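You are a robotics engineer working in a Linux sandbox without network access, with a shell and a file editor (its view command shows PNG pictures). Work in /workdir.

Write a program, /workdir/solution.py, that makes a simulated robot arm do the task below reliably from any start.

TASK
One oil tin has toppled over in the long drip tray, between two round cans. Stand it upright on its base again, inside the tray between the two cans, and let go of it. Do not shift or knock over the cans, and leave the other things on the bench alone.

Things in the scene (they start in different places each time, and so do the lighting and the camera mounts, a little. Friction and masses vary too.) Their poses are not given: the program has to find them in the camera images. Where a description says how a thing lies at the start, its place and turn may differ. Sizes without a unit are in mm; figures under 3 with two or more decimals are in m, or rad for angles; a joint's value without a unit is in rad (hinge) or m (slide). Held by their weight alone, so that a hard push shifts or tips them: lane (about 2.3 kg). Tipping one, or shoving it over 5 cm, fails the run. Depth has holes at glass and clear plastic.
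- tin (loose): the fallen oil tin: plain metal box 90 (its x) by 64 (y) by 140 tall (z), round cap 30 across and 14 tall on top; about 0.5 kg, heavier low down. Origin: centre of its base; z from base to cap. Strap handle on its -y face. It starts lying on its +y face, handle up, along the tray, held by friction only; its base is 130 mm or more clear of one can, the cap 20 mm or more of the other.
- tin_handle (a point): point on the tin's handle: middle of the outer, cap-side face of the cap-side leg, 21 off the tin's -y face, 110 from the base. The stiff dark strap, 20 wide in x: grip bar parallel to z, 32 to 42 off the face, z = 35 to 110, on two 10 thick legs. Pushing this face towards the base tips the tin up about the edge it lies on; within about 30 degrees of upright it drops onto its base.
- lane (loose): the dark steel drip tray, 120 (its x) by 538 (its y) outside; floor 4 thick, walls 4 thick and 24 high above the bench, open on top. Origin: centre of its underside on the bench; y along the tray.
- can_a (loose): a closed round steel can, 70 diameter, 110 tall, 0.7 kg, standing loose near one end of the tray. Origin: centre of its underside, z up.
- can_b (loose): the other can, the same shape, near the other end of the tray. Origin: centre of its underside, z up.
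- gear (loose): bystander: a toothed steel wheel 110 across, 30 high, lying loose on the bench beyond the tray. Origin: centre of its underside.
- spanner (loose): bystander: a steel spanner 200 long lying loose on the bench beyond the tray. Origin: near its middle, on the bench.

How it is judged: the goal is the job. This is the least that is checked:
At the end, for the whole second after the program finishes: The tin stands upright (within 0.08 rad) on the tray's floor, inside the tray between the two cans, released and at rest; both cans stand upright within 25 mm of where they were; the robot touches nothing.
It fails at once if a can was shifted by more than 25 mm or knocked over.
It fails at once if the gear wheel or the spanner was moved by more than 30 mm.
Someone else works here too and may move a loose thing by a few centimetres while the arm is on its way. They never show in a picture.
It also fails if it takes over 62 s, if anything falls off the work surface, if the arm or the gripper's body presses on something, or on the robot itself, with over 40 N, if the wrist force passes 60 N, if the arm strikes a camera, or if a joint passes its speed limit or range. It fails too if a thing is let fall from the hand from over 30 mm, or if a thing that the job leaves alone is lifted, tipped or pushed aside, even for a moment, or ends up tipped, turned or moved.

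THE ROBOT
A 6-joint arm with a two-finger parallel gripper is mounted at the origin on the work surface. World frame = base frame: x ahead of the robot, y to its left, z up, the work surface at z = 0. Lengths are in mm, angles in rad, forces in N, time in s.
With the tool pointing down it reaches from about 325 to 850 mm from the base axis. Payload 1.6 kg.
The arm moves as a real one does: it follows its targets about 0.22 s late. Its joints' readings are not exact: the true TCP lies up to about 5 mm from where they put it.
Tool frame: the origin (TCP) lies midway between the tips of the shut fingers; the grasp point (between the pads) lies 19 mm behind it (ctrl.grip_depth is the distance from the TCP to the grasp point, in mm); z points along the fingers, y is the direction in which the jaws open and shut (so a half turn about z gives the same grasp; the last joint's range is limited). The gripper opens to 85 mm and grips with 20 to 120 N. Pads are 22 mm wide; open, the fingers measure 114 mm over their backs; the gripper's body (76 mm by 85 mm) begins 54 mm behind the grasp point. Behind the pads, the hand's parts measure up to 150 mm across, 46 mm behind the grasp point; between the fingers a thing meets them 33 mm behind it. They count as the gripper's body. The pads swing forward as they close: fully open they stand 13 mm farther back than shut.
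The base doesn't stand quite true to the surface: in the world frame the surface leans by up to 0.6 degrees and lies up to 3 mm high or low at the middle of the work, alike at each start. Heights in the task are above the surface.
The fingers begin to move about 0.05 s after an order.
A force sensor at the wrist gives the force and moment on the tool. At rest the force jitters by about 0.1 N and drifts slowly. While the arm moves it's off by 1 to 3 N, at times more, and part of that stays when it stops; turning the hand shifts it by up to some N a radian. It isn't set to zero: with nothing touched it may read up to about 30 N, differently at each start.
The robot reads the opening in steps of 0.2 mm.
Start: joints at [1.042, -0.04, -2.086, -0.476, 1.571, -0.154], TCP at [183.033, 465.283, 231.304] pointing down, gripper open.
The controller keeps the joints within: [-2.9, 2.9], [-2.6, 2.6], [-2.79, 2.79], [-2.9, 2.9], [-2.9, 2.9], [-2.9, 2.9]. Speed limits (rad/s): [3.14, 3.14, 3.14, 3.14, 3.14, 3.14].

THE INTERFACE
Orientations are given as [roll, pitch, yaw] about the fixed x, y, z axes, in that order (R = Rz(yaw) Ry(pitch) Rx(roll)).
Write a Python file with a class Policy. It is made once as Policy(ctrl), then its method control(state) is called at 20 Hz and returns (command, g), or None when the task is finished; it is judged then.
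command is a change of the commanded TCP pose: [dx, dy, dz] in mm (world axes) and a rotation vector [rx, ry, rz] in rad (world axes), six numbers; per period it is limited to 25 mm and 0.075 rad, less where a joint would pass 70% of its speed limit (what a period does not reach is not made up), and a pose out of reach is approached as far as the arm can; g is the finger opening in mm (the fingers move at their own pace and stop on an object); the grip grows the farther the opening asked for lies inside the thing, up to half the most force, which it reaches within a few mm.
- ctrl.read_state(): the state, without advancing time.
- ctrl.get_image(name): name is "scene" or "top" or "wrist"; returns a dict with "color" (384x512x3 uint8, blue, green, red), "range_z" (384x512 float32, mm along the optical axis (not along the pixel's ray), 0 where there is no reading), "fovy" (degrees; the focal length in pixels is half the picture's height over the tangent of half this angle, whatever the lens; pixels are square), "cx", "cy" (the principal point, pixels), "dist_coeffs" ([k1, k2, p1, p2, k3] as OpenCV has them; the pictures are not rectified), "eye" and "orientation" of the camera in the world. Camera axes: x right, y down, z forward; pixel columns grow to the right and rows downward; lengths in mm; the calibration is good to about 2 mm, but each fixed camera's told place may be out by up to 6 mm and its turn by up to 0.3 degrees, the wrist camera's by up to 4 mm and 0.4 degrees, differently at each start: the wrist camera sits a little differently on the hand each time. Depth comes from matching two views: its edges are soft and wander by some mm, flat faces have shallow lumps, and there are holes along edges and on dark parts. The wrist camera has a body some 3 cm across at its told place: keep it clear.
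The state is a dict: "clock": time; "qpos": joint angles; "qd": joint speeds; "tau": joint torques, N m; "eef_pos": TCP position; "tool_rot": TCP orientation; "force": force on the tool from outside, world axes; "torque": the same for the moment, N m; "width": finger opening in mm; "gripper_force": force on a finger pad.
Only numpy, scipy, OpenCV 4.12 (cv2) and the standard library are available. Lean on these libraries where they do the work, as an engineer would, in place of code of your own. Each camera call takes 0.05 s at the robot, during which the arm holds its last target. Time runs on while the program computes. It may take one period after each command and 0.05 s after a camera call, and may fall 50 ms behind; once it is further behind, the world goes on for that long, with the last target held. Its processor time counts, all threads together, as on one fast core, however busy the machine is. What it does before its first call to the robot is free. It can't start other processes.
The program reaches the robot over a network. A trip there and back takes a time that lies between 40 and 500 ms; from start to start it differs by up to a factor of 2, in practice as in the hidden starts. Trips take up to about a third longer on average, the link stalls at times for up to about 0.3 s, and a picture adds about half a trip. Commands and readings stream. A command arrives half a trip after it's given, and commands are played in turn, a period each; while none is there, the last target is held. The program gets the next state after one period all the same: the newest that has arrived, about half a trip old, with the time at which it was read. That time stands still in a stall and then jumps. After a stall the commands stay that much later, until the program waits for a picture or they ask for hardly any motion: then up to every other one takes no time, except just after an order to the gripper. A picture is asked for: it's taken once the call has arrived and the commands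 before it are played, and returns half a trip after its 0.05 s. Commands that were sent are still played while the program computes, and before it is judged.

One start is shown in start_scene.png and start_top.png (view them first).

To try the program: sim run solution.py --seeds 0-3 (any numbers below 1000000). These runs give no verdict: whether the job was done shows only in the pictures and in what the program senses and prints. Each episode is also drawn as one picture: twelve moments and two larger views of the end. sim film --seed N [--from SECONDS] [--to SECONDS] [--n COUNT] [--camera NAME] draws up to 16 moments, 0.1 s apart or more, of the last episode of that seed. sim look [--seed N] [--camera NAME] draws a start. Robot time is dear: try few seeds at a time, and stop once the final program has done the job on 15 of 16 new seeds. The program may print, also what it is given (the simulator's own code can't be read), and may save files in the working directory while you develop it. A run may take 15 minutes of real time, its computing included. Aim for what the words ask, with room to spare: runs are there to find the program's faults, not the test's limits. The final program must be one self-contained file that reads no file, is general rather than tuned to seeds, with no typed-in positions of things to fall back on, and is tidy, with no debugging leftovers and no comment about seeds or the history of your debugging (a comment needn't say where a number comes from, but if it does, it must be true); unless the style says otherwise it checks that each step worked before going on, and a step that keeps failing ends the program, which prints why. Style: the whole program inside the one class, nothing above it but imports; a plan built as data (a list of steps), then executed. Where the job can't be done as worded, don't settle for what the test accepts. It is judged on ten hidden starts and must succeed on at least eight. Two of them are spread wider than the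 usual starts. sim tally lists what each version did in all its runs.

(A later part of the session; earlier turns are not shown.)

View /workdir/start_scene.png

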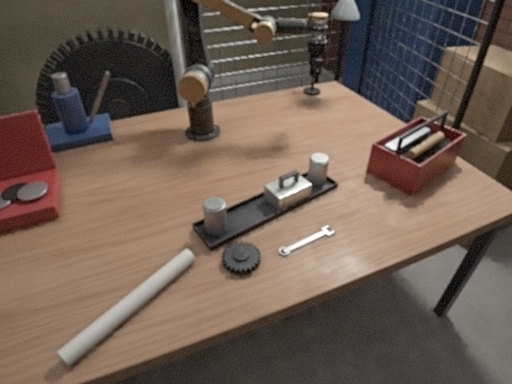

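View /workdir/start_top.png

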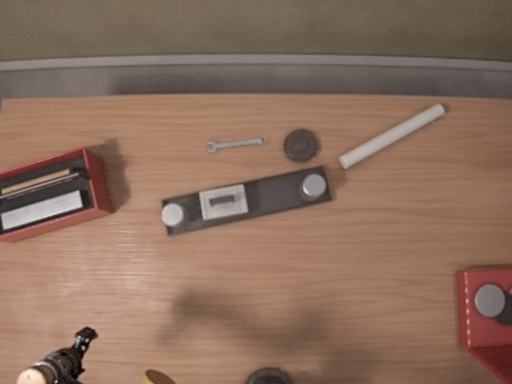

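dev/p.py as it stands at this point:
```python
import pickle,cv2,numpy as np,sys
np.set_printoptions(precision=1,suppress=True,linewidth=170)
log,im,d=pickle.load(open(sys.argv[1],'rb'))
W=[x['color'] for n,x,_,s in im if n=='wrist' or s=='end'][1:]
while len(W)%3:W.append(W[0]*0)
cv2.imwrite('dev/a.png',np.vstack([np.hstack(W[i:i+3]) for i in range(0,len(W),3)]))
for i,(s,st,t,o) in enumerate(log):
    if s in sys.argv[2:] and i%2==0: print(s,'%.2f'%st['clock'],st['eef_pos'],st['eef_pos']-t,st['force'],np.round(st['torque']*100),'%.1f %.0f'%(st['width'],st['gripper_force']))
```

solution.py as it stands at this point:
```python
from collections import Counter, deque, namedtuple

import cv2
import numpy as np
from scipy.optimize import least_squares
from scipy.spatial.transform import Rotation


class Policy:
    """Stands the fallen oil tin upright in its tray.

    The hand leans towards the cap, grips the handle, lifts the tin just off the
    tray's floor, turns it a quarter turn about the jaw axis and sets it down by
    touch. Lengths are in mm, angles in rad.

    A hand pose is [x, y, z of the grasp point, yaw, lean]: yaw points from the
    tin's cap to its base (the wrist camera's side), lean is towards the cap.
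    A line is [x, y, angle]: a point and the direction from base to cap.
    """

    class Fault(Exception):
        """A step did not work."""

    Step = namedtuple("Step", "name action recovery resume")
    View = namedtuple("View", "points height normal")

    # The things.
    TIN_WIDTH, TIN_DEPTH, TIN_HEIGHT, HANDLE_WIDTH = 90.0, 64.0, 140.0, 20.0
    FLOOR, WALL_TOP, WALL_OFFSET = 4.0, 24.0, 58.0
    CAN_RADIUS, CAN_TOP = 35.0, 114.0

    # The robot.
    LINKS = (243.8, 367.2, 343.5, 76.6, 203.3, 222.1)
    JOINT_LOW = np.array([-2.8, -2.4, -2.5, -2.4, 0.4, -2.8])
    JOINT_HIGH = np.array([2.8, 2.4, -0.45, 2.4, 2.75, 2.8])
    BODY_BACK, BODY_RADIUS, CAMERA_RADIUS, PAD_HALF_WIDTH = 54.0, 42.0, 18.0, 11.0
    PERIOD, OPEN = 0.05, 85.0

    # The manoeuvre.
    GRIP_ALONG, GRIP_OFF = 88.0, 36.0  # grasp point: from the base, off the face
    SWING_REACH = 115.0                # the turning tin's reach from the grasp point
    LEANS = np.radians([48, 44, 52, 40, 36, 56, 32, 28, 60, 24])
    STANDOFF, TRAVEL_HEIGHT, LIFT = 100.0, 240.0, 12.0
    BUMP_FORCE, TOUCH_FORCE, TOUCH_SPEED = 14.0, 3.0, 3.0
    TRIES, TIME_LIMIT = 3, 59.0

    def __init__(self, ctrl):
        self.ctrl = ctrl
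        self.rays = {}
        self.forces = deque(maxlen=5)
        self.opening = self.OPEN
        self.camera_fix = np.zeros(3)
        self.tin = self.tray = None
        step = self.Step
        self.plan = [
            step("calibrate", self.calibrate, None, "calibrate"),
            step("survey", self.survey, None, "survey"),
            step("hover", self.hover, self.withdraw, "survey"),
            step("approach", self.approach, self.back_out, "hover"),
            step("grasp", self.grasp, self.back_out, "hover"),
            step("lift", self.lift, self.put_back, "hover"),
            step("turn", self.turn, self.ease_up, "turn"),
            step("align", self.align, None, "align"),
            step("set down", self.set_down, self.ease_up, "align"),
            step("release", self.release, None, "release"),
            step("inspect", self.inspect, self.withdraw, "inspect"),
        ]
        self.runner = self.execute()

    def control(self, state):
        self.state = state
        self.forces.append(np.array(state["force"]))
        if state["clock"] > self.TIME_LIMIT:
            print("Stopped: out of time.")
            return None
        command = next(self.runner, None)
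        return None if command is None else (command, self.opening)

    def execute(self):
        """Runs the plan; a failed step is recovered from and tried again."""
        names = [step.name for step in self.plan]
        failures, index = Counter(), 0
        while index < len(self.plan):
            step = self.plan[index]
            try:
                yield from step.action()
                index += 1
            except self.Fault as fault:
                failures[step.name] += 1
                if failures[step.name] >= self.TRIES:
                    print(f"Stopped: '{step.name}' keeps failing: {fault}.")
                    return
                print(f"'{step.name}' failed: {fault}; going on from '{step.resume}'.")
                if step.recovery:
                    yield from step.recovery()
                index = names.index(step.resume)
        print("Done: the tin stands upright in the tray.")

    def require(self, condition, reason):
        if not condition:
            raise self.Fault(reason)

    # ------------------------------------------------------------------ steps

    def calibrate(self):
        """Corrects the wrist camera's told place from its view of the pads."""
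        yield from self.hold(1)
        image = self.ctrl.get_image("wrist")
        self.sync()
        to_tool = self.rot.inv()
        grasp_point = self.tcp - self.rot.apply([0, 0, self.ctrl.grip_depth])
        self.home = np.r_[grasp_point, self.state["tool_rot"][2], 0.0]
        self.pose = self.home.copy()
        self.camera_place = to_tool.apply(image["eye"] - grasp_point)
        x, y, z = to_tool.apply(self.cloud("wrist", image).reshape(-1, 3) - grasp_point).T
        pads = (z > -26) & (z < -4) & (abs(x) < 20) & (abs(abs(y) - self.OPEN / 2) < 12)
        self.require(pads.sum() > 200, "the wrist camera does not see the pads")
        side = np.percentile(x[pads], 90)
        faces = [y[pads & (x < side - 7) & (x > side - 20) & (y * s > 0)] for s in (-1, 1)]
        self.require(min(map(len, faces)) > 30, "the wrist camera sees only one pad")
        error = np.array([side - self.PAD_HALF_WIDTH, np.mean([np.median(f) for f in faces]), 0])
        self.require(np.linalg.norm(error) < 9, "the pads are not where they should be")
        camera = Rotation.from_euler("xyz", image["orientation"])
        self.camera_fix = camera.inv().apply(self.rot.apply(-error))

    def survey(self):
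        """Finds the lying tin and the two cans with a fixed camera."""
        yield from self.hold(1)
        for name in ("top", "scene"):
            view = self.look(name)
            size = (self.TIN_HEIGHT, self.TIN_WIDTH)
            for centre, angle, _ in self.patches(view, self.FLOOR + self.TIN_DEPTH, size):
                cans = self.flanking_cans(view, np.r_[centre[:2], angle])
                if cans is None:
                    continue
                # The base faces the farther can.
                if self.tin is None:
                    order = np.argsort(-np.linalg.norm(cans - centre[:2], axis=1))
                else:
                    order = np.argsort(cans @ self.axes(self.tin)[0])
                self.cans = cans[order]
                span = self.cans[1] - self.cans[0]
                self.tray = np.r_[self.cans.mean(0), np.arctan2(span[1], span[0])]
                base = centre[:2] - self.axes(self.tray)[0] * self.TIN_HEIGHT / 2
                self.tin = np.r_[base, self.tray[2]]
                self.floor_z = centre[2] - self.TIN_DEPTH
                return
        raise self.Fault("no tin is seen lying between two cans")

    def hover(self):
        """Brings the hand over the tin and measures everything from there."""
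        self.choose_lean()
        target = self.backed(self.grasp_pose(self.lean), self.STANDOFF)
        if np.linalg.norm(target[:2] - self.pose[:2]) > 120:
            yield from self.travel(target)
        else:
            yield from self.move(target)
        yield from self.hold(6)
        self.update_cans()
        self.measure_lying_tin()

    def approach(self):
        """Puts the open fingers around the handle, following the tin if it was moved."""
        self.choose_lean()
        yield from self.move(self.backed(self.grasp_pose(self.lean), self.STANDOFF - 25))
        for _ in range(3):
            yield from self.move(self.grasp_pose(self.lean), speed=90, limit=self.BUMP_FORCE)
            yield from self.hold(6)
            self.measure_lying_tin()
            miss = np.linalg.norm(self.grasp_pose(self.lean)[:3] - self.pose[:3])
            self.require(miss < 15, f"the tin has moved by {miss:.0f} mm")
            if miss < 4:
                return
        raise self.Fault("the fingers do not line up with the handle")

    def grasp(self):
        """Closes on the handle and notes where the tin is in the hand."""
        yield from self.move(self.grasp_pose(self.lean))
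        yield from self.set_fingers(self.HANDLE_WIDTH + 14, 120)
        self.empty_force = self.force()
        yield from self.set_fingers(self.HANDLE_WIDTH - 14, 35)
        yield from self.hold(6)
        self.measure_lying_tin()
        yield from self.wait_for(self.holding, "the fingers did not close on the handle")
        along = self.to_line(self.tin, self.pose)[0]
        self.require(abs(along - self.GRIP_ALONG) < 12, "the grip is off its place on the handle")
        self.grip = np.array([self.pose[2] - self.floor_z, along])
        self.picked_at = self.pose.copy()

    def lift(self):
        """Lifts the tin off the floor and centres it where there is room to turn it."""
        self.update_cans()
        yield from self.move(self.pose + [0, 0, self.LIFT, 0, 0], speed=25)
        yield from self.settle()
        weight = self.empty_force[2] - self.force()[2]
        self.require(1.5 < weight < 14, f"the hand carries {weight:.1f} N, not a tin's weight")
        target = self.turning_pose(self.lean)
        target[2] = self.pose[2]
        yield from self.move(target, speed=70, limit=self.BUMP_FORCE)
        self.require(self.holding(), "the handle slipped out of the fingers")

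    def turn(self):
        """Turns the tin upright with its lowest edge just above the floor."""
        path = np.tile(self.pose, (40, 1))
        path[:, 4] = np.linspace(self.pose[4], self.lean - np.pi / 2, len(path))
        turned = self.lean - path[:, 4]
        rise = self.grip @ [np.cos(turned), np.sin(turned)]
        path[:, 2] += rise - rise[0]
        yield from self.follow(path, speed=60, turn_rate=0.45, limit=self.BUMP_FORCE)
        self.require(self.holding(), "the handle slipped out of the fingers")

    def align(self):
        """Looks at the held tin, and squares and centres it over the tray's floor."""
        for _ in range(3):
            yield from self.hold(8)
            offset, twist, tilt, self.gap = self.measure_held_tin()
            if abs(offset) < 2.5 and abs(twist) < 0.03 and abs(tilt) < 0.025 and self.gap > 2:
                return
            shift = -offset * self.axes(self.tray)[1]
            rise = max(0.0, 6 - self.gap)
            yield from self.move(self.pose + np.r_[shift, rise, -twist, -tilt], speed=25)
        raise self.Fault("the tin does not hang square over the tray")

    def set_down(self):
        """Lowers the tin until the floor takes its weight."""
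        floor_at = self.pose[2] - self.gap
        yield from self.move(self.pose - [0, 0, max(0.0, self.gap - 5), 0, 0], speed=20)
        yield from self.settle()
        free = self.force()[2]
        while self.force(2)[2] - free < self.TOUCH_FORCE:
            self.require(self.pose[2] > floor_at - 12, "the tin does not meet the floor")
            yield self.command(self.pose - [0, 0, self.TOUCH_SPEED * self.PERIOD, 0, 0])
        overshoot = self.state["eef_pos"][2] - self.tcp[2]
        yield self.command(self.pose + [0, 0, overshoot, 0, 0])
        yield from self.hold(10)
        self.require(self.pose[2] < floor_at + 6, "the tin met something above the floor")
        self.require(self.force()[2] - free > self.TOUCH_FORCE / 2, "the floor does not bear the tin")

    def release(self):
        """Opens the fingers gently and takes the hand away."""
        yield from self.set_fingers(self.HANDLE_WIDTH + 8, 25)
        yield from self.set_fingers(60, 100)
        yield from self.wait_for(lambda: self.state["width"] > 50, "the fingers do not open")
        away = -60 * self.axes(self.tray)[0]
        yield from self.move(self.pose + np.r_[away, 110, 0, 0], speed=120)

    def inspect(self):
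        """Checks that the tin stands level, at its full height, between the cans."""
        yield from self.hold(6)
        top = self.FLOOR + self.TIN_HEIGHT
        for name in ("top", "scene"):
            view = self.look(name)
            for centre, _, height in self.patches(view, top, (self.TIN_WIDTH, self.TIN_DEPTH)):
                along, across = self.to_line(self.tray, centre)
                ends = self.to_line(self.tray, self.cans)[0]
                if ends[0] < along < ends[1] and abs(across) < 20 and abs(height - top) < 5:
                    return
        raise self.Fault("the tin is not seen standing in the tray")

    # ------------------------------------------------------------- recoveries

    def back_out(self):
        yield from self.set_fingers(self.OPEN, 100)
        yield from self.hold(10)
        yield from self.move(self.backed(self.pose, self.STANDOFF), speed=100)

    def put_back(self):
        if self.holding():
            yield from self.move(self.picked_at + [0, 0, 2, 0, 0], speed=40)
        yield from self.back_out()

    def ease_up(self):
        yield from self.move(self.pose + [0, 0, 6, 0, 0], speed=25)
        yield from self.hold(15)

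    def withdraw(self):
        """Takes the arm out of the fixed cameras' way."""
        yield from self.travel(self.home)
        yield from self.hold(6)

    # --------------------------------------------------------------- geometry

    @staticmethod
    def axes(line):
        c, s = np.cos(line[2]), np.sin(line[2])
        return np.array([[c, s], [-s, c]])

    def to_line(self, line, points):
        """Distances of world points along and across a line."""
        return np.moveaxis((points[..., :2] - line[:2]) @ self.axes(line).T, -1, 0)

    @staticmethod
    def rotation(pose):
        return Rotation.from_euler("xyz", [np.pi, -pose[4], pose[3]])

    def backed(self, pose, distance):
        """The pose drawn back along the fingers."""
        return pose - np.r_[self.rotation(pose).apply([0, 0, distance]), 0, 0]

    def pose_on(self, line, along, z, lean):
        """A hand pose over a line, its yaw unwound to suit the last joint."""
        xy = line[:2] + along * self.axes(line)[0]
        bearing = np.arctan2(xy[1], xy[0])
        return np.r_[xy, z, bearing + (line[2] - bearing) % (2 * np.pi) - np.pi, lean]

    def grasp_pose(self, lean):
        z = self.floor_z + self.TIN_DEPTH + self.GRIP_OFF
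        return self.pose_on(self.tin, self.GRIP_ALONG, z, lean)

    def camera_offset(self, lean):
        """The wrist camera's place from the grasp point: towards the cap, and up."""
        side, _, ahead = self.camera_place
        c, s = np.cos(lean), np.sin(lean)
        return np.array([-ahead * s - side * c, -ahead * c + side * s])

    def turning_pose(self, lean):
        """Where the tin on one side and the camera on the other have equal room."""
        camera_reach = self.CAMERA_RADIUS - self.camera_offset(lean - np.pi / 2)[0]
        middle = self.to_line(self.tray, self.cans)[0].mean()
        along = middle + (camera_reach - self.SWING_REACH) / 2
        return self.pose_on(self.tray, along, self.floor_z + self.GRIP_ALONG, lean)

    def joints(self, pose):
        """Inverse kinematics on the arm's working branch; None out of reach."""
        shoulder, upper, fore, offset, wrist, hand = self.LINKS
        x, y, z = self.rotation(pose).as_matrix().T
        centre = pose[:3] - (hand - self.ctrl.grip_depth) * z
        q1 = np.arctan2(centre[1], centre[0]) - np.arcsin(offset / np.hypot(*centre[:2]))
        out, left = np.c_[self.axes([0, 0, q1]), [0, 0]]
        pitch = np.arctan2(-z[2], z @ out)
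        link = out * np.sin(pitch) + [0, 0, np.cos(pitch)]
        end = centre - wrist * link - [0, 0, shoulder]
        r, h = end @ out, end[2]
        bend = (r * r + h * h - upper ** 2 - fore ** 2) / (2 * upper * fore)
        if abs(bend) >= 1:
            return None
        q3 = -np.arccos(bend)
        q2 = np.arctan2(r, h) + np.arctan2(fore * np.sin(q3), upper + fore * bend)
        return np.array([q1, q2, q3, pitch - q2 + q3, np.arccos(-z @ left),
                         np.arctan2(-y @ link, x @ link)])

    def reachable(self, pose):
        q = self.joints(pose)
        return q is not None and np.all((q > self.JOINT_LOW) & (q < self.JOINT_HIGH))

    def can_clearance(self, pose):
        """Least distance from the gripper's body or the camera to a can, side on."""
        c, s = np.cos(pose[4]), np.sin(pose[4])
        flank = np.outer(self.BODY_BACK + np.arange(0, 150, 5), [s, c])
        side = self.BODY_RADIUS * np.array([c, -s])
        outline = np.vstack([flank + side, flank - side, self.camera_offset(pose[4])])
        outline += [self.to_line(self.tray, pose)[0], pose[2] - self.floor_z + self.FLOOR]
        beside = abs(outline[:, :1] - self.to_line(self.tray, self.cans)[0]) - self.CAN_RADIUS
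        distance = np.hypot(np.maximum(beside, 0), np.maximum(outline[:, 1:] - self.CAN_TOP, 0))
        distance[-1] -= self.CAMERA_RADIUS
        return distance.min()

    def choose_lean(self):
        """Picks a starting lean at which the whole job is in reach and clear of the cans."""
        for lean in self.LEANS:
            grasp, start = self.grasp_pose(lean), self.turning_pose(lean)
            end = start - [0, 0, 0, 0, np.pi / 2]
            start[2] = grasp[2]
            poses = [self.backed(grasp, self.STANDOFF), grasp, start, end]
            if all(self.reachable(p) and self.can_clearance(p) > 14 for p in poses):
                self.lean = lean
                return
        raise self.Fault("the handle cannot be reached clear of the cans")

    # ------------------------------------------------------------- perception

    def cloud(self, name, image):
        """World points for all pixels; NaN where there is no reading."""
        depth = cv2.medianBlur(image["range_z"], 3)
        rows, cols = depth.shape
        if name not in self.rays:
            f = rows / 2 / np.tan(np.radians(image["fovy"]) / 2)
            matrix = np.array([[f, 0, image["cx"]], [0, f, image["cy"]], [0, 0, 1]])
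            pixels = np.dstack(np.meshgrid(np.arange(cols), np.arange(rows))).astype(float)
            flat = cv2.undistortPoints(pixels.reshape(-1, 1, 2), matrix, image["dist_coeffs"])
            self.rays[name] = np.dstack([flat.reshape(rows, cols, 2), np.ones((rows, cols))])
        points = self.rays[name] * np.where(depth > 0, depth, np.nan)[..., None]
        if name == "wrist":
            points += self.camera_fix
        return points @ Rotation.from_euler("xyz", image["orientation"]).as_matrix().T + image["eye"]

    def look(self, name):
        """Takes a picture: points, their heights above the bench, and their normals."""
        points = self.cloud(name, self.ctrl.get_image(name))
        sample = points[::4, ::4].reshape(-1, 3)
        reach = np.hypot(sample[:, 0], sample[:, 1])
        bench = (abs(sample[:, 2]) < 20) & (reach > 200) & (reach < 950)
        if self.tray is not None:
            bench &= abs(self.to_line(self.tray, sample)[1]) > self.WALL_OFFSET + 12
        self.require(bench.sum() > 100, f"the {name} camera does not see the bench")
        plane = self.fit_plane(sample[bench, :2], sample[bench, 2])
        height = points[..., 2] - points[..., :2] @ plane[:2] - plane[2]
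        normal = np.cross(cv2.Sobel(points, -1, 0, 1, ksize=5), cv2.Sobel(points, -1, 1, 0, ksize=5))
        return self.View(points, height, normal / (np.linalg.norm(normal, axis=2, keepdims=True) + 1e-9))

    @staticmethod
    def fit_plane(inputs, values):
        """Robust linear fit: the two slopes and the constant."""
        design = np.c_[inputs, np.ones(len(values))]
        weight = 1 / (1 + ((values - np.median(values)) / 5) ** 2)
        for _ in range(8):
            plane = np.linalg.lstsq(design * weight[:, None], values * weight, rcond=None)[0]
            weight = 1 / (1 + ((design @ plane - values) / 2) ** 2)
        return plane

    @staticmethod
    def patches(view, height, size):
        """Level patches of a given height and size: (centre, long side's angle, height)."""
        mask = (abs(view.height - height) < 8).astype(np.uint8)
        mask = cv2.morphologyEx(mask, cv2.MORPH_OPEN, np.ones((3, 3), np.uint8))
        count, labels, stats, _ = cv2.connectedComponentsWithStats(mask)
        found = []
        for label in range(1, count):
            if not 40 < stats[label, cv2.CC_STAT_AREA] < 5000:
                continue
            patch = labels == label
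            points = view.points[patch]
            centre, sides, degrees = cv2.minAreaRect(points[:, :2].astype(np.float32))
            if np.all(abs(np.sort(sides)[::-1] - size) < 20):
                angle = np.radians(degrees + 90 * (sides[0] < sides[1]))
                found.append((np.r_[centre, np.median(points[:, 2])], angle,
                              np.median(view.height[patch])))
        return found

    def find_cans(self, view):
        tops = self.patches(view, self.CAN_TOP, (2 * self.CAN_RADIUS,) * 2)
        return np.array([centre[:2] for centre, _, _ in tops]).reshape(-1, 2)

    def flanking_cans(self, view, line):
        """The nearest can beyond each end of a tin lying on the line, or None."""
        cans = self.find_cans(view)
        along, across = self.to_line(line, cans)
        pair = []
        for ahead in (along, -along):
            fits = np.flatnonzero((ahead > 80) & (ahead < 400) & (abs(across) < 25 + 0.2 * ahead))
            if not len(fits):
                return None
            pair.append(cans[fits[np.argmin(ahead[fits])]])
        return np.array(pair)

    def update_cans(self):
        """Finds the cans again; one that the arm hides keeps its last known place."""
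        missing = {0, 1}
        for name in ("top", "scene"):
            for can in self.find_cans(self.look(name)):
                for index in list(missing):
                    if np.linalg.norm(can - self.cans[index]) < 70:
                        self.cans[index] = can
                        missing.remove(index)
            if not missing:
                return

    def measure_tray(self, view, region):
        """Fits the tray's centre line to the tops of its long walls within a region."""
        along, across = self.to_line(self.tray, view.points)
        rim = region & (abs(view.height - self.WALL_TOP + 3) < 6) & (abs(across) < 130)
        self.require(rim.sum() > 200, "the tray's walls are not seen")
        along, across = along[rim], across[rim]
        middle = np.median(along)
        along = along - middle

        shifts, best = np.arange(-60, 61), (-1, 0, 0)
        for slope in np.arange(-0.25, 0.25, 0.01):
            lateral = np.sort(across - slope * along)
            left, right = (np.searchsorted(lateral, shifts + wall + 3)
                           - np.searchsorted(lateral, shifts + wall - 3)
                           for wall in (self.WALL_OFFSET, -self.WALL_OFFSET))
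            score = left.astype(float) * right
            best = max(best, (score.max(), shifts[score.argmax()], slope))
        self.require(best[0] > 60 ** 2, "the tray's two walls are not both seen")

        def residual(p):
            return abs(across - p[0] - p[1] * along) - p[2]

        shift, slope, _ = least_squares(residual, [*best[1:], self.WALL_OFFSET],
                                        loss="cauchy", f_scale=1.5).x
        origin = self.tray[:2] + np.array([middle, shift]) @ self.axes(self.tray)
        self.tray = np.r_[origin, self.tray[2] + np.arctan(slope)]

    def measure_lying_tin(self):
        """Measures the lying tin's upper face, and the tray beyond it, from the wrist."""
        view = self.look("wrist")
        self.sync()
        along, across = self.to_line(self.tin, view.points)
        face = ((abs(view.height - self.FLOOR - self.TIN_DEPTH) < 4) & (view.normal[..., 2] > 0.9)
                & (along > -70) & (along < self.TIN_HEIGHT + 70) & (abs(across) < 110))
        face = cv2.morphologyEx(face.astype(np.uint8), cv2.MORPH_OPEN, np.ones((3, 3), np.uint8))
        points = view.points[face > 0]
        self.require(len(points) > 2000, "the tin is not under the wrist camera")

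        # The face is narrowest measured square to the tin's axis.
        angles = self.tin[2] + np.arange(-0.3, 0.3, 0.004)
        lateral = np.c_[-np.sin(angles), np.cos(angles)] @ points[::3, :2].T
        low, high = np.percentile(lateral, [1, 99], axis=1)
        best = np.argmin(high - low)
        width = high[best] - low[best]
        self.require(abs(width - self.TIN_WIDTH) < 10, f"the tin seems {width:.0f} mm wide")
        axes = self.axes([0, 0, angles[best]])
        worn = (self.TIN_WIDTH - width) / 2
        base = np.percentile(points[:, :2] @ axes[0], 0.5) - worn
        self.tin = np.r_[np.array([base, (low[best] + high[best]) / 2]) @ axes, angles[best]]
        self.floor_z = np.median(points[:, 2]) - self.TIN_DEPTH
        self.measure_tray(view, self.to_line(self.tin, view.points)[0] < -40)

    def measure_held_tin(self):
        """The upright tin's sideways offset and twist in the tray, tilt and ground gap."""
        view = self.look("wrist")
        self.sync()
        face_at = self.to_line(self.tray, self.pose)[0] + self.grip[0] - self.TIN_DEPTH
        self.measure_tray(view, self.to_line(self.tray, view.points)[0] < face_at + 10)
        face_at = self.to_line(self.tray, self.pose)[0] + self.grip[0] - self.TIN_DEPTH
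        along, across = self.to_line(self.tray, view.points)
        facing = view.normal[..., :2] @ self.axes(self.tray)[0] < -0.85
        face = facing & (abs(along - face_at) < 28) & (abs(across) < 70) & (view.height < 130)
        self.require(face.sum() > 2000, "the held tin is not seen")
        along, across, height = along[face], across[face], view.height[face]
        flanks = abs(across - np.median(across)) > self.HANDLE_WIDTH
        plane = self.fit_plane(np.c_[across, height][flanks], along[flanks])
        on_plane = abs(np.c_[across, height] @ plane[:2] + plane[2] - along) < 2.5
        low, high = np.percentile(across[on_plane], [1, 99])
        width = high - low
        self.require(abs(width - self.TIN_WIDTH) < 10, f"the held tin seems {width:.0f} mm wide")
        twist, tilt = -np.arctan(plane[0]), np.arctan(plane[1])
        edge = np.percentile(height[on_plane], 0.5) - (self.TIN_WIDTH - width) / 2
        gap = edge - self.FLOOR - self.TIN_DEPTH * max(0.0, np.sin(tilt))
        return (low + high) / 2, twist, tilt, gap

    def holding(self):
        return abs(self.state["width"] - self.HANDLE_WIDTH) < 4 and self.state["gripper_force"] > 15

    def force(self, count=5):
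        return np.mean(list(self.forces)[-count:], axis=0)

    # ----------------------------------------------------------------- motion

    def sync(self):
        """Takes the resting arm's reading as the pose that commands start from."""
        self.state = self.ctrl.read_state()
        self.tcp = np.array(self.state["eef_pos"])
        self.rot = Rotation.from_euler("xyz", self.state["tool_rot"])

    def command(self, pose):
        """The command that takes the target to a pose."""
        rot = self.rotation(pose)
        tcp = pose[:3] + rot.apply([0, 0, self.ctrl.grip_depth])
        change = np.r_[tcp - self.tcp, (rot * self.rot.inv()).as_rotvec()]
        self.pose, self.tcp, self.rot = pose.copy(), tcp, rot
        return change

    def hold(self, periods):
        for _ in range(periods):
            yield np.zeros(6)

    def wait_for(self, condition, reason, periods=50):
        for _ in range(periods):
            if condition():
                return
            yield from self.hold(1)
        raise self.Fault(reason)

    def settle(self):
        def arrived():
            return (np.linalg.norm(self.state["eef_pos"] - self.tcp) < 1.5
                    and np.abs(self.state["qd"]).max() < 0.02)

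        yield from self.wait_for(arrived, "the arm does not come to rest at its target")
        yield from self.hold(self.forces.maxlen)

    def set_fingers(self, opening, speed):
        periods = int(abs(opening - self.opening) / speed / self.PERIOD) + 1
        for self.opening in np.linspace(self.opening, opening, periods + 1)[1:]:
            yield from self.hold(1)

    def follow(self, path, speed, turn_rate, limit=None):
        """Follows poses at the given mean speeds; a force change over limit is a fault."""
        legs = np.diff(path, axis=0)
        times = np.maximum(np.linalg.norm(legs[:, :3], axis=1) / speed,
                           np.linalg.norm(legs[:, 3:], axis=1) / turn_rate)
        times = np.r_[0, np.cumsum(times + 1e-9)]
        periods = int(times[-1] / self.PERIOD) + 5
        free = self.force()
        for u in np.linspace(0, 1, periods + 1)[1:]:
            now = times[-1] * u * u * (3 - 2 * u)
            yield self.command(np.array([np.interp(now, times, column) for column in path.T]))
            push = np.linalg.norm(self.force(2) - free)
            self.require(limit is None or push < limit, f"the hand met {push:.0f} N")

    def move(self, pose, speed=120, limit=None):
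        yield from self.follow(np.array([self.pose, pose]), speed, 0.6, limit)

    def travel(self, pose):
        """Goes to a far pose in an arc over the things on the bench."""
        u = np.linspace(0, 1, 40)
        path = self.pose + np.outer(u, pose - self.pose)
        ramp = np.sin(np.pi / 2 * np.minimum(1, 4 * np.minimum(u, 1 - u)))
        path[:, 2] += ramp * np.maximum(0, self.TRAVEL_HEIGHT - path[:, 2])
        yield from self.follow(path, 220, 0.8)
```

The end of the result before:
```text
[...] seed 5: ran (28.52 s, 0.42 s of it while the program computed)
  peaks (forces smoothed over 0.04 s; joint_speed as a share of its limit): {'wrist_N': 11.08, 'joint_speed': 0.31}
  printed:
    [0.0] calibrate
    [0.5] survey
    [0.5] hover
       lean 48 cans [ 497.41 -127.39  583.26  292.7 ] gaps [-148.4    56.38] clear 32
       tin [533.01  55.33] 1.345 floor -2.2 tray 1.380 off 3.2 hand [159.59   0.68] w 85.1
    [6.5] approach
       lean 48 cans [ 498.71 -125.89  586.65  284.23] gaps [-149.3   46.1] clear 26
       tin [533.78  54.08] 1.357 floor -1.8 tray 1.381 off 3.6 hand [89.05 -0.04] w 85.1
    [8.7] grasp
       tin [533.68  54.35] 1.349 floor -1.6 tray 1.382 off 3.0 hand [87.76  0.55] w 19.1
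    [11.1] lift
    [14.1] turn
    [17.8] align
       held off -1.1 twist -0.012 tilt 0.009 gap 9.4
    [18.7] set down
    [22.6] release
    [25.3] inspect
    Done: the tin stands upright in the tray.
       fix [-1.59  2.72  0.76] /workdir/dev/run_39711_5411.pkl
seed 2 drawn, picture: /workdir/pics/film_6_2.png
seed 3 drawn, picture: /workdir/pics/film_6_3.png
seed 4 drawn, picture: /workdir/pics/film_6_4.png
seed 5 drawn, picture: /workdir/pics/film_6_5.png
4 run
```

```bash
cd /workdir; cat > dev/ev.py <<'E'
import sys,pickle,numpy as np,cv2
sys.path.insert(0,'/workdir');from solution import Policy
np.set_printoptions(precision=1,suppress=True,linewidth=190)
rows=[]
for f in sys.argv[1:]:
    log,im,d=pickle.load(open(f,'rb'))
    class C:
        grip_depth=18.7
        def get_image(s,n): return s.x
        def read_state(s): return s.st
    c=C();p=Policy(c);p.__dict__.update(d)
    def view(e): c.x=e[1];c.st=e[2];return p.look(e[0])
    tops=[e for e in im if e[0]=='top'];sc=[e for e in im if e[0]=='scene'];w=im[-1]
    def mv(a,b):
        A,B=p.find_cans(view(a)),p.find_cans(view(b));return np.array([np.linalg.norm(A-x,axis=1).min() for x in B]) if len(A) else None
    v=view(w);al,ac=p.to_line(p.tray,v.points);fa=p.to_line(p.tray,p.pose)[0]+60+36
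    p.measure_tray(v,al<fa+10);al,ac=p.to_line(p.tray,v.points);fa=p.to_line(p.tray,p.pose)[0]+60+36
    m=(v.normal[...,:2]@p.axes(p.tray)[0]<-.85)&(abs(al-fa)<20)&(abs(ac)<60)&(abs(ac)>18)&(v.height<138)
    pl=p.fit_plane(np.c_[ac[m],v.height[m]],al[m]);t=(abs(v.height-144)<7)&(v.normal[...,2]>.9)&(abs(ac)<50)&(abs(al-fa-32)<40)
    F=np.array([s[1]['force'] for s in log if s[0]=='turn']);
    print(f[8:],'cans top',mv(tops[0],tops[-1]),'scene',mv(sc[0],sc[-1]),'tilt %.3f off %.1f top %.1f'%(pl[1],np.mean(np.percentile(ac[m],[1,99])),np.median(v.height[t])),'to cans',p.to_line(p.tray,p.cans)[0]-[fa-42-35,fa+64+35],'turn dF %.1f'%np.linalg.norm(F-F[0],axis=1).max())
    a,b=[e[1]['color'][90:300,100:380] for e in(tops[0],tops[-1])]
    rows.append(np.hstack([a,b,cv2.absdiff(a,b),cv2.resize(w[1]['color'],(280,210))[::-1,::-1],sc[-1][1]['color'][90:300,140:420]]))
cv2.imwrite('dev/a.png',np.vstack(rows))
E
python3 dev/ev.py $(ls -tr dev/run_*.pkl)
```

View /workdir/dev/a.png

```text
38710_4234.pkl cans top [0.2] scene [438.2   2.3] tilt 0.001 off -1.0 top 143.7 to cans [-199.4   68.4] turn dF 3.6
41152_4254.pkl cans top [3.2] scene [5.4 3.6 4.3] tilt -0.001 off -0.5 top 144.2 to cans [-197.5   66.4] turn dF 1.5
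38813_2926.pkl cans top [  1.9 628.5] scene [2.8 1.9] tilt -0.004 off -0.8 top 144.2 to cans [-194.8   63.7] turn dF 3.5
39849_5933.pkl cans top [2.] scene [424.8   2.6] tilt -0.001 off -1.2 top 144.0 to cans [-192.5   61.4] turn dF 1.2
39711_5411.pkl cans top [1.5] scene [3.2 1.6] tilt -0.001 off -1.0 top 143.9 to cans [-190.8   59.8] turn dF 5.9
```

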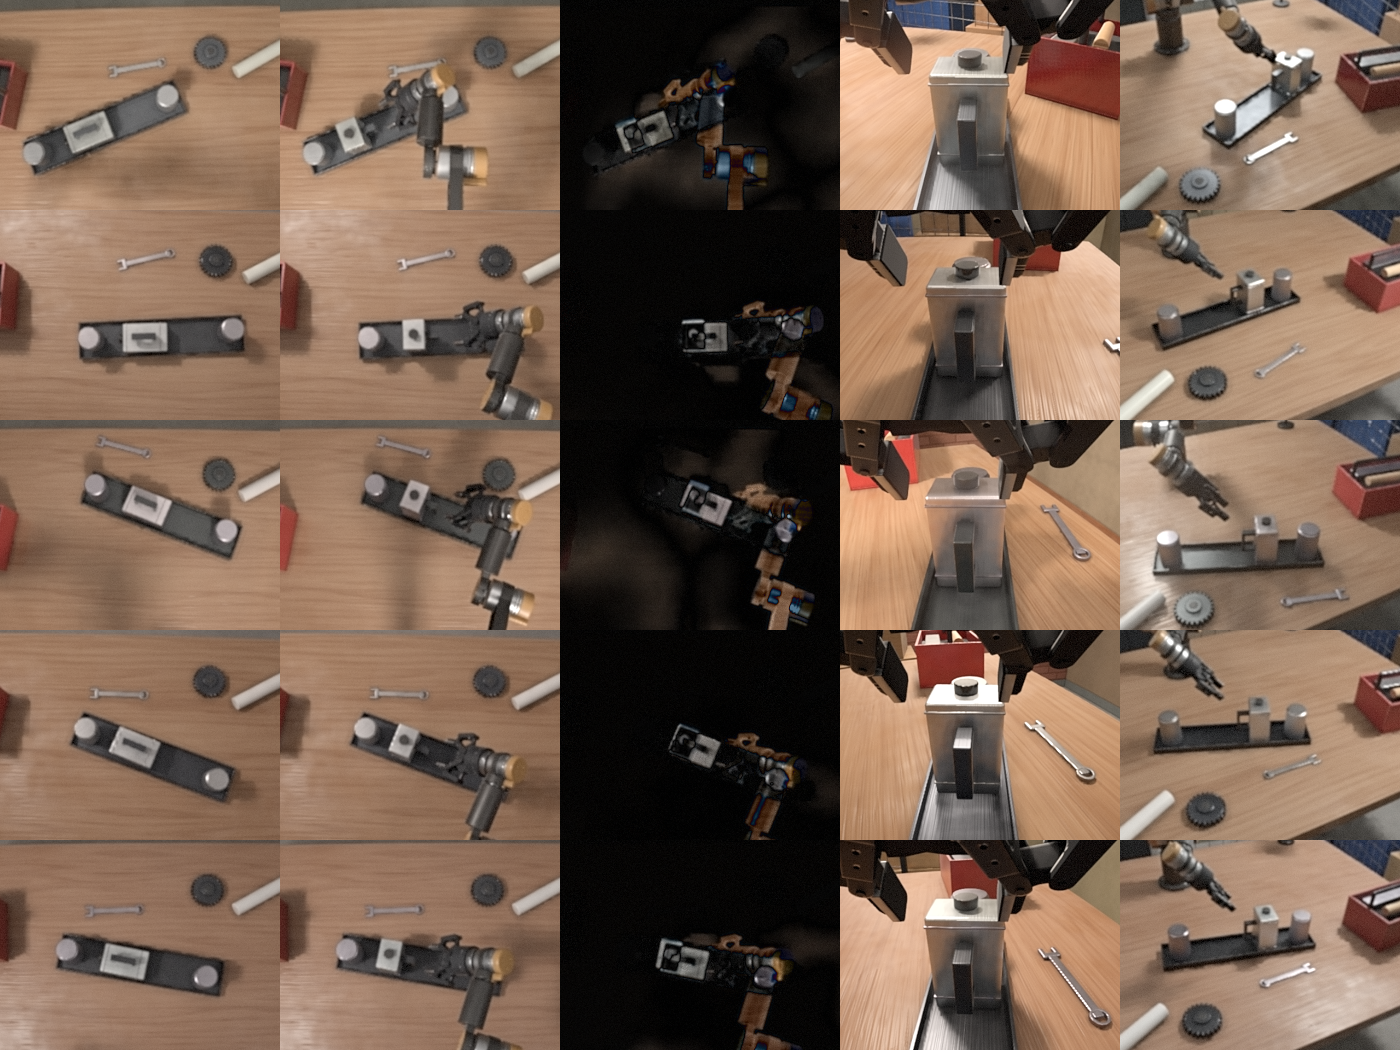

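```bash
cd /workdir; python3 dev/p.py dev/run_39711_5411.pkl grasp turn | cut -c1-130 | awk 'NR%2==0'
cat > dev/sweep.py <<'E'
import sys,numpy as np,itertools
sys.path.insert(0,'/workdir');from solution import Policy
np.set_printoptions(precision=2,suppress=True,linewidth=190)
class C: grip_depth=18.7
from collections import Counter
cnt=Counter()
for X,Y,psi,gap in itertools.product((450,520,590,660,720),(-100,40,200),(-.65,-.45,0,.45,.65),(10,50)):
    p=Policy(C());p.camera_place=np.array([68.6,-19.3,-124.2]);p.floor_z=2;p.tray=np.array([X,Y,np.pi/2+psi]);a=p.axes(p.tray)[0]
    p.cans=np.array([p.tray[:2]-215*a,p.tray[:2]+215*a]);p.tin=np.r_[p.tray[:2]+(180-gap-154)*a,p.tray[2]]
    try:p.choose_lean()
    except p.Fault: print('none',X,Y,psi,gap);continue
    cnt[round(np.degrees(p.lean))]+=1
    p.pose=p.home=np.array([183,465,250,1.195,0]);p.rot=p.rotation(p.pose);p.tcp=p.pose[:3]+p.rot.apply([0,0,18.7]);p.forces.append(np.zeros(3))
    Q=[]
    def run(g):
        for c in g:
            q=p.joints(p.pose);Q.append(q if q is not None else np.full(6,np.nan))
    run(p.travel(p.backed(p.grasp_pose(p.lean),100)));run(p.move(p.grasp_pose(p.lean)))
    t=p.turning_pose(p.lean);t[2]=p.pose[2]+12;run(p.move(t));p.grip=np.array([100,88.]);p.holding=lambda:True;run(p.turn());run(p.move(p.pose+np.r_[-60*a,110,0,0]))
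    Q=np.array(Q);v=abs(np.diff(Q,axis=0)).max()*20
    if not(v<2 and (abs(Q).max(0)<[2.85,2.5,2.65,2.7,2.8,2.87]).all()): print('path',X,Y,psi,gap,round(np.degrees(p.lean)),v,np.nanmin(Q,0),np.nanmax(Q,0))
print(cnt)
E
python3 dev/sweep.py
```

```text
grasp 8.96 [549.7 127.7  85.8] [0.2 1.  0.2] [ 3.7 -9.6 -1.7] [ -0. -29. -11.] 85.1 0
grasp 9.14 [549.7 127.6  85.7] [0.2 1.1 0.1] [ 4.  -9.8 -1.8] [ -0. -30. -10.] 85.1 0
grasp 9.28 [549.4 127.   84.9] [-0.   0.5 -0.7] [ 3.9 -9.7 -1.8] [ -2. -30. -10.] 85.1 0
grasp 9.51 [549.  126.3  84. ] [-0.5 -0.2 -1.7] [ 3.8 -9.8 -1.9] [  1. -29. -11.] 68.1 0
grasp 9.76 [549.2 126.2  84.8] [-0.3 -0.3 -0.9] [ 3.9 -9.6 -1.9] [  1. -29. -10.] 47.6 0
grasp 9.95 [549.3 126.2  84.9] [-0.2 -0.3 -0.7] [ 4.2 -9.7 -1.9] [  2. -30.  -9.] 31.1 0
grasp 10.16 [549.3 126.2  85. ] [-0.2 -0.3 -0.6] [ 4.1 -9.7 -2. ] [  2. -29. -10.] 24.4 0
grasp 10.35 [549.3 126.4  85.1] [-0.2 -0.1 -0.5] [ 4.6 -9.4 -1.9] [  5. -39.  -2.] 19.1 58
grasp 10.55 [549.3 126.4  85.1] [-0.2 -0.1 -0.5] [ 3.8 -9.1 -1.7] [  6. -26. -16.] 19.1 58
turn 14.27 [546.7  97.1  97.6] [ 1.8 12.1 -1. ] [ 4.1 -9.9 -6.2] [ 62. -41.  -9.] 19.1 58
turn 14.45 [545.4  88.2  97.5] [ 0.4  2.7 -3.8] [ 3.7 -9.9 -6. ] [ 62. -39. -11.] 19.1 58
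turn 14.67 [545.2  85.1  98.3] [ 0.  -1.2 -7. ] [ 3.9 -9.9 -6. ] [ 62. -38. -11.] 19.1 58
turn 14.87 [545.   85.2 100. ] [-0.4 -2.2 -9.9] [ 3.9 -9.8 -5.7] [ 58. -40. -12.] 19.1 58
turn 15.05 [545.1  85.7 103. ] [ -0.6  -3.1 -11.8] [ 3.7 -9.6 -5.8] [ 50. -37. -15.] 19.1 58
turn 15.23 [545.2  86.4 106.8] [ -0.8  -4.1 -12.3] [  3.4 -10.2  -5.7] [ 38. -36. -18.] 19.1 58
turn 15.45 [545.3  87.7 111.8] [ -1.   -4.8 -10.7] [  3.8 -10.6  -5.8] [ 21. -34. -23.] 19.1 58
turn 15.67 [545.6  89.1 116.3] [-1.2 -5.5 -8. ] [  3.8 -11.4  -5.8] [  2. -32. -27.] 19.1 58
turn 15.85 [545.8  90.6 119.6] [-1.4 -6.3 -4.9] [  4.  -11.5  -5.7] [-15. -29. -31.] 19.1 59
turn 16.05 [546.2  92.5 122.4] [-1.5 -6.8 -0.5] [  3.4 -11.6  -5.8] [-39. -24. -38.] 19.1 59
turn 16.27 [546.6  94.8 123.7] [-1.5 -6.7  4.3] [  3.6 -12.2  -5.5] [-62. -19. -44.] 19.1 59
turn 16.45 [547.   96.9 123.3] [-1.5 -6.8  8.7] [  3.8 -12.4  -5.6] [-83. -16. -50.] 19.1 59
turn 16.65 [547.5  98.4 121.4] [-1.4 -7.2 12.7] [  2.9 -12.7  -5.8] [-102.   -7.  -54.] 19.1 59
turn 16.87 [548.4 100.8 118.7] [-0.8 -6.5 16.3] [  2.8 -13.6  -6. ] [-123.    0.  -62.] 19.1 59
turn 17.07 [548.8 102.8 113.4] [-0.6 -5.8 17.2] [  3.3 -13.6  -5.9] [-138.    7.  -66.] 19.1 59
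turn 17.27 [549.2 104.6 107.4] [-0.5 -5.  16.5] [  3.7 -13.9  -5.9] [-153.   11.  -72.] 19.1 59
turn 17.46 [549.5 106.1 101.4] [-0.3 -4.2 14.6] [  2.9 -14.1  -6.8] [-161.   18.  -74.] 19.1 59
turn 17.64 [549.7 107.3  95.9] [-0.1 -3.5 11.4] [  2.6 -14.3  -7. ] [-168.   22.  -75.] 19.1 59
none 450 -100 -0.65 10
none 450 -100 -0.65 50
none 450 -100 0.45 10
none 450 -100 0.45 50
none 450 -100 0.65 10
none 450 -100 0.65 50
none 450 40 -0.65 10
none 450 40 -0.65 50
none 450 40 -0.45 10
none 450 40 -0.45 50
none 450 40 0.45 10
none 450 40 0.45 50
none 450 40 0.65 10
none 450 40 0.65 50
none 450 200 -0.65 10
none 450 200 -0.65 50
none 450 200 -0.45 10
none 520 -100 0.65 10
none 520 -100 0.65 50
none 520 200 -0.65 10
path 590 -100 0.65 50 48 0.9745526965454898 [-0.44 -0.26 -2.65 -2.17  0.87 -0.15] [ 1.04  0.92 -0.99  0.56  1.91  0.86]
path 660 -100 0.45 10 32 nan [-0.46 -0.18 -2.41 -1.38  1.05 -0.15] [ 1.04  1.2  -0.1   1.18  2.15  1.18]
path 660 -100 0.65 10 32 nan [-0.4  -0.21 -2.47 -1.62  1.11 -0.15] [ 1.04  1.21 -0.21  1.1   2.02  0.91]
none 660 200 -0.65 10
none 660 200 -0.45 10
none 720 -100 0.45 10
none 720 -100 0.65 10
path 720 -100 0.65 50 48 nan [-0.36 -0.16 -2.49 -1.83  0.89 -0.15] [ 1.04  1.23 -0.1   0.89  1.95  0.83]
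none 720 40 -0.65 10
path 720 40 0.45 10 32 nan [-0.27 -0.06 -2.25 -1.06  1.02 -0.15] [ 1.04  1.23 -0.07  1.08  2.3   1.41]
path 720 40 0.65 10 32 nan [-0.2  -0.08 -2.29 -1.28  1.05 -0.15] [ 1.04  1.26 -0.2   0.99  2.17  1.16]
none 720 200 -0.65 10
none 720 200 -0.65 50
none 720 200 -0.45 10
none 720 200 -0.45 50
path 720 200 0.65 10 32 nan [-0.03 -0.04 -2.17 -1.    1.02 -0.15] [ 1.04  1.25 -0.14  0.96  2.32  1.42]
Counter({32: 55, 48: 50, 44: 4, 24: 4, 40: 3, 28: 3, 36: 2})
```

```bash
cd /workdir; for s in $(seq 100 123); do sim look --seed $s --camera top; done | awk '{print $2}' > dev/looks; python3 - <<'E'
import cv2,numpy as np
L=[cv2.resize(cv2.imread(f.strip())[70:,40:440],None,fx=.65,fy=.65) for f in open('dev/looks')]
cv2.imwrite('dev/c.png',np.vstack([np.hstack(L[i:i+6]) for i in range(0,24,6)]))
E
cat > dev/s2.py <<'E'
exec(open('dev/sweep.py').read().split('cnt=')[0])
for X,Y,psi,gap in[(450,40,-.45,50),(450,40,.45,50),(450,200,-.65,50),(720,200,-.45,50)]:
    p=Policy(C());p.camera_place=np.array([68.6,-19.3,-124.2]);p.floor_z=2;p.tray=np.array([X,Y,np.pi/2+psi]);a=p.axes(p.tray)[0]
    p.cans=np.array([p.tray[:2]-215*a,p.tray[:2]+215*a]);p.tin=np.r_[p.tray[:2]+(180-gap-154)*a,p.tray[2]]
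    print(X,Y,psi)
    for l in(25,35,45,55,65):
        lean=np.radians(l);g=p.grasp_pose(lean);s=p.turning_pose(lean);e=s-[0,0,0,0,np.pi/2];s[2]=g[2]
        print(l,*[(p.joints(x)[[1,2,3,5]] if p.joints(x) is not None else None) for x in(p.backed(g,100),g,s,e)],'%.0f %.0f'%(p.can_clearance(g),p.can_clearance(e)))
E
python3 dev/s2.py
```

View /workdir/dev/c.png

```text
450 40 -0.45
25 [ 0.21 -1.88 -0.22  2.32] [ 0.31 -2.09 -0.56  2.25] [ 0.25 -2.19 -0.63  2.19] [ 0.71 -2.6  -1.69  1.53] 59 24
35 [ 0.32 -1.72 -0.02  2.42] [ 0.35 -1.98 -0.35  2.35] [ 0.3  -2.09 -0.43  2.29] [ 0.63 -2.6  -1.69  1.62] 47 43
45 [ 0.44 -1.55  0.2   2.54] [ 0.42 -1.86 -0.12  2.46] [ 0.35 -1.98 -0.21  2.4 ] [ 0.53 -2.59 -1.63  1.68] 33 48
55 [ 0.59 -1.35  0.44  2.66] [ 0.5  -1.71  0.13  2.59] [ 0.42 -1.86  0.02  2.53] [ 0.43 -2.58 -1.53  1.74] 16 61
65 [ 0.76 -1.13  0.7   2.79] [ 0.61 -1.54  0.4   2.73] [ 0.51 -1.72  0.28  2.67] [ 0.35 -2.55 -1.42  1.79] 0 78
450 40 0.45
25 [-0.08 -2.44 -0.83  1.46] [ 0.3  -2.53 -1.36  1.34] [ 0.35 -2.52 -1.44  1.24] [ 0.45 -1.85  0.26  0.39] 59 24
35 [-0.01 -2.44 -0.86  1.58] [ 0.38 -2.53 -1.44  1.41] [ 0.45 -2.53 -1.56  1.29] [ 0.35 -2.    0.01  0.53] 47 43
45 [ 0.06 -2.43 -0.82  1.71] [ 0.47 -2.53 -1.49  1.48] [ 0.56 -2.52 -1.69  1.33] [ 0.27 -2.11 -0.22  0.66] 33 48
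55 [ 0.14 -2.4  -0.72  1.87] [ 0.55 -2.51 -1.51  1.55] [ 0.7  -2.5  -1.81  1.35] [ 0.23 -2.21 -0.43  0.76] 16 61
65 [ 0.21 -2.33 -0.51  2.08] [ 0.62 -2.5  -1.48  1.64] [ 0.86 -2.46 -1.96  1.33] [ 0.2  -2.28 -0.63  0.85] 0 78
450 200 -0.65
25 [ 0.43 -1.5   0.03  2.7 ] [ 0.46 -1.77 -0.27  2.67] [ 0.38 -1.9  -0.33  2.64] [ 1.32 -2.21 -2.87  2.62] 59 24
35 [ 0.59 -1.25  0.3   2.77] [ 0.54 -1.59 -0.01  2.73] [ 0.45 -1.74 -0.08  2.7 ] [ 1.16 -2.35 -2.67  2.52] 47 43
45 [ 0.77 -0.96  0.58  2.83] [ 0.64 -1.4   0.26  2.8 ] [ 0.54 -1.57  0.17  2.77] [ 0.96 -2.45 -2.42  2.46] 33 48
55 [ 1.01 -0.57  0.91  2.9 ] [ 0.77 -1.18  0.53  2.87] [ 0.65 -1.4   0.42  2.85] [ 0.76 -2.49 -2.13  2.43] 16 61
65 None [ 0.92 -0.93  0.81  2.94] [ 0.77 -1.22  0.67  2.93] [ 0.57 -2.49 -1.81  2.42] 0 78
720 200 -0.45
25 None [ 1.06 -0.72  0.1   2.38] [ 0.95 -0.94 -0.02  2.35] [ 1.26 -1.45 -1.85  2.38] 59 24
35 None [ 1.25 -0.33  0.46  2.46] [ 1.06 -0.7   0.26  2.42] [ 1.11 -1.57 -1.65  2.26] 47 43
45 None None [ 1.27 -0.27  0.64  2.52] [ 0.99 -1.62 -1.46  2.19] 33 48
55 None None None [ 0.9  -1.62 -1.27  2.16] 16 61
65 None None None [ 0.84 -1.59 -1.09  2.14] 0 78
```

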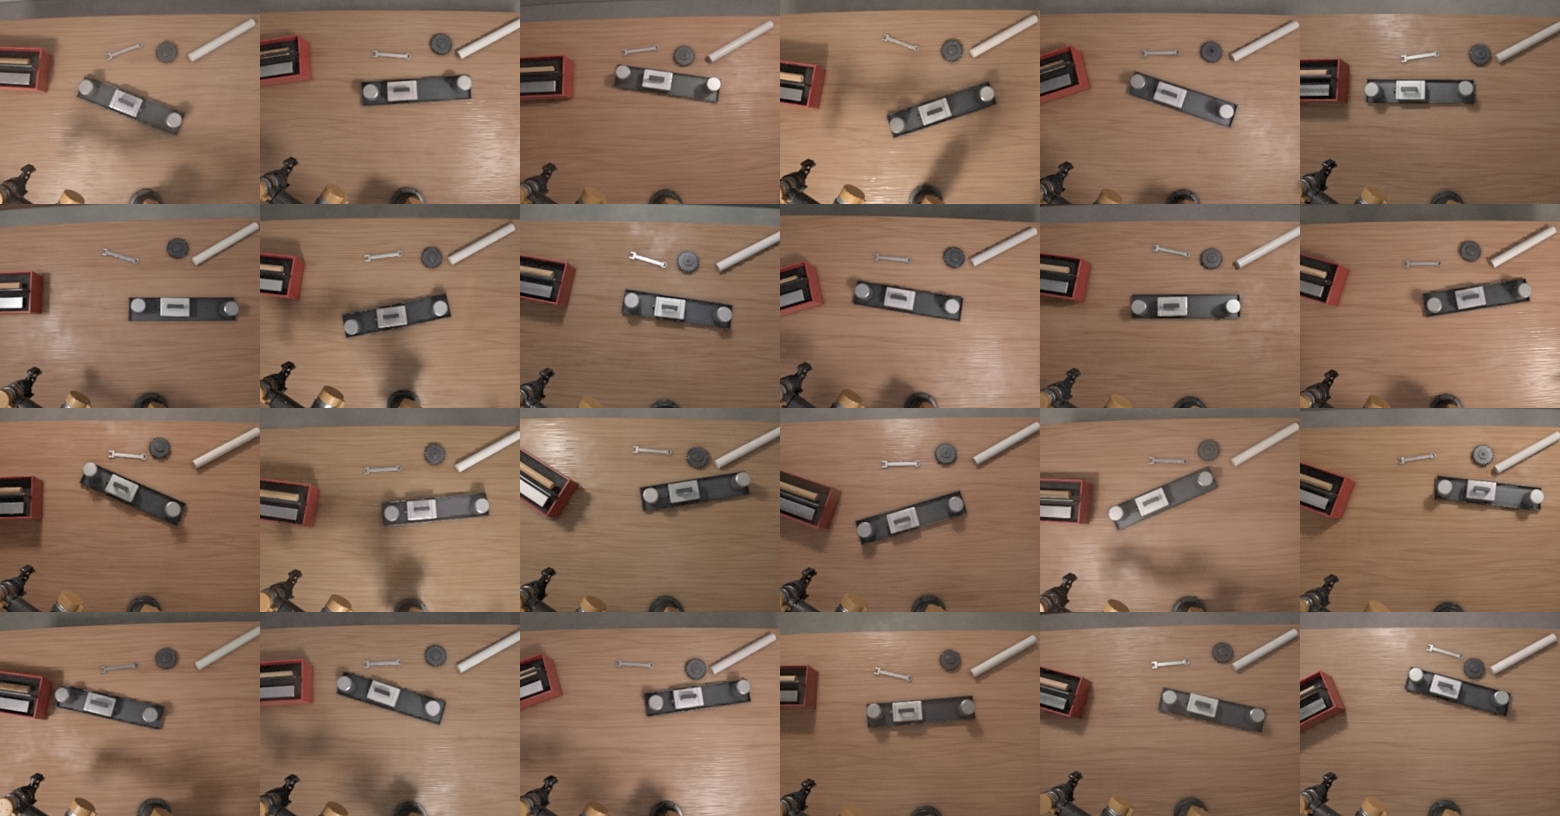

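```bash
cd /workdir; python3 - <<'E'
s=open('solution.py').read()
def rep(a,b,n=1):
    global s
    assert s.count(a)==n,a
    s=s.replace(a,b)
rep('''    JOINT_LOW = np.array([-2.8, -2.4, -2.5, -2.4, 0.4, -2.8])
    JOINT_HIGH = np.array([2.8, 2.4, -0.45, 2.4, 2.75, 2.8])
''','''    JOINT_LOW = np.array([-2.9, -2.6, -2.79, -2.9, 0.25, -2.9])  # short of singular poses too
    JOINT_HIGH = np.array([2.9, 2.6, -0.25, 2.9, 2.9, 2.9])
''')
rep('''    LEANS = np.radians([48, 44, 52, 40, 36, 56, 32, 28, 60, 24])
    STANDOFF, TRAVEL_HEIGHT, LIFT = 100.0, 240.0, 12.0
''','''    LEANS = np.radians([44, 48, 40, 52, 36, 56, 32, 28, 60, 24])  # in order of preference
    STANDOFFS = (100.0, 65.0)
    AMPLE_JOINT_ROOM, AMPLE_CAN_ROOM = 0.3, 22.0
    TRAVEL_HEIGHT, LIFT = 240.0, 12.0
''')
rep('''    def reachable(self, pose):
        q = self.joints(pose)
        return q is not None and np.all((q > self.JOINT_LOW) & (q < self.JOINT_HIGH))
''','''    def joint_room(self, pose):
        """Least distance of a joint from the end of its range."""
        q = self.joints(pose)
        return -1.0 if q is None else np.minimum(q - self.JOINT_LOW, self.JOINT_HIGH - q).min()
''')
a=s.index('    def choose_lean');b=s.index('    # ------------------------------------------------------------- perception')
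s=s[:a]+'''    def choose_lean(self):
        """Picks the lean and standoff that leave the job room in the joints and by the cans."""
        options = []
        for standoff, lean in product(self.STANDOFFS, self.LEANS):
            grasp, start = self.grasp_pose(lean), self.turning_pose(lean)
            end = start - [0, 0, 0, 0, np.pi / 2]
            start[2] = grasp[2]
            poses = [self.backed(grasp, standoff), grasp, start, end, self.parting_pose(end)]
            room = min(min(map(self.joint_room, poses)) / self.AMPLE_JOINT_ROOM,
                       min(map(self.can_clearance, poses)) / self.AMPLE_CAN_ROOM)
            options.append((room, lean, standoff))
            if room >= 1:
                break
        room, self.lean, self.standoff = max(options, key=lambda option: option[0])
        self.require(room > 0.2, "the handle cannot be reached clear of the cans")

'''+s[b:]
rep('''    def joints(self''','''    def parting_pose(self, pose):
        """Up and away from the standing tin's handle."""
        return pose + np.r_[-40 * self.axes(self.tray)[0], 100, 0, 0]

    def joints(self''')
rep('''        away = -60 * self.axes(self.tray)[0]
        yield from self.move(self.pose + np.r_[away, 110, 0, 0], speed=120)
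''','''        yield from self.move(self.parting_pose(self.pose))
''')
rep('self.STANDOFF)','self.standoff)',2)
rep('self.STANDOFF - 25','0.75 * self.standoff')
rep('import Counter, deque, namedtuple\n','import Counter, deque, namedtuple\nfrom itertools import product\n')
open('solution.py','w').write(s)
E
sed -i 's/p.backed(p.grasp_pose(p.lean),100)/p.backed(p.grasp_pose(p.lean),p.standoff)/; s/p.move(p.pose+np.r_\[-60\*a,110,0,0\])/p.move(p.parting_pose(p.pose))/; s/(450,520,590,660,720),(-100,40,200),(-.65,-.45,0,.45,.65),(10,50)/(440,480,570,660,700),(-230,-100,40,230),(-.6,-.45,0,.45,.6),(20,50)/; s/\[2.85,2.5,2.65,2.7,2.8,2.87\]/[2.85,2.5,2.76,2.87,2.8,2.87]/' dev/sweep.py; python3 dev/sweep.py; sed -i 's/+60+36/+40+36/g' dev/ev.py
python3 - <<'E'
exec(open('dev/k.py').read().split('out=[]')[0])
P,ok=cloud(im[0][1]);Q=P[ok];m=(Q[:,1]>430)&(Q[:,0]>400)&(Q[:,0]<900)&(Q[:,2]>60)&(Q[:,1]<900);print(np.percentile(Q[m],[1,50,90,99.9],axis=0))
E
```

```text
path 440 -230 0.45 50 52 1.9453543687772523 [-0.75 -0.63 -2.94 -2.74  0.88 -0.15] [ 1.04  1.12 -1.54  0.31  1.81  0.7 ]
none 440 -230 0.6 20
none 440 -100 0.6 20
none 660 -230 0.6 20
none 700 -230 0.45 20
none 700 -230 0.6 20
none 700 230 -0.6 20
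none 700 230 -0.6 50
none 700 230 -0.45 20
Counter({32: 66, 44: 65, 24: 22, 28: 11, 36: 7, 52: 6, 40: 6, 48: 4, 56: 4, 60: 1})
[[551.512 474.274  66.888]
 [667.631 653.51   98.339]
 [758.788 820.272 130.548]
 [798.395 872.095 194.361]]
```

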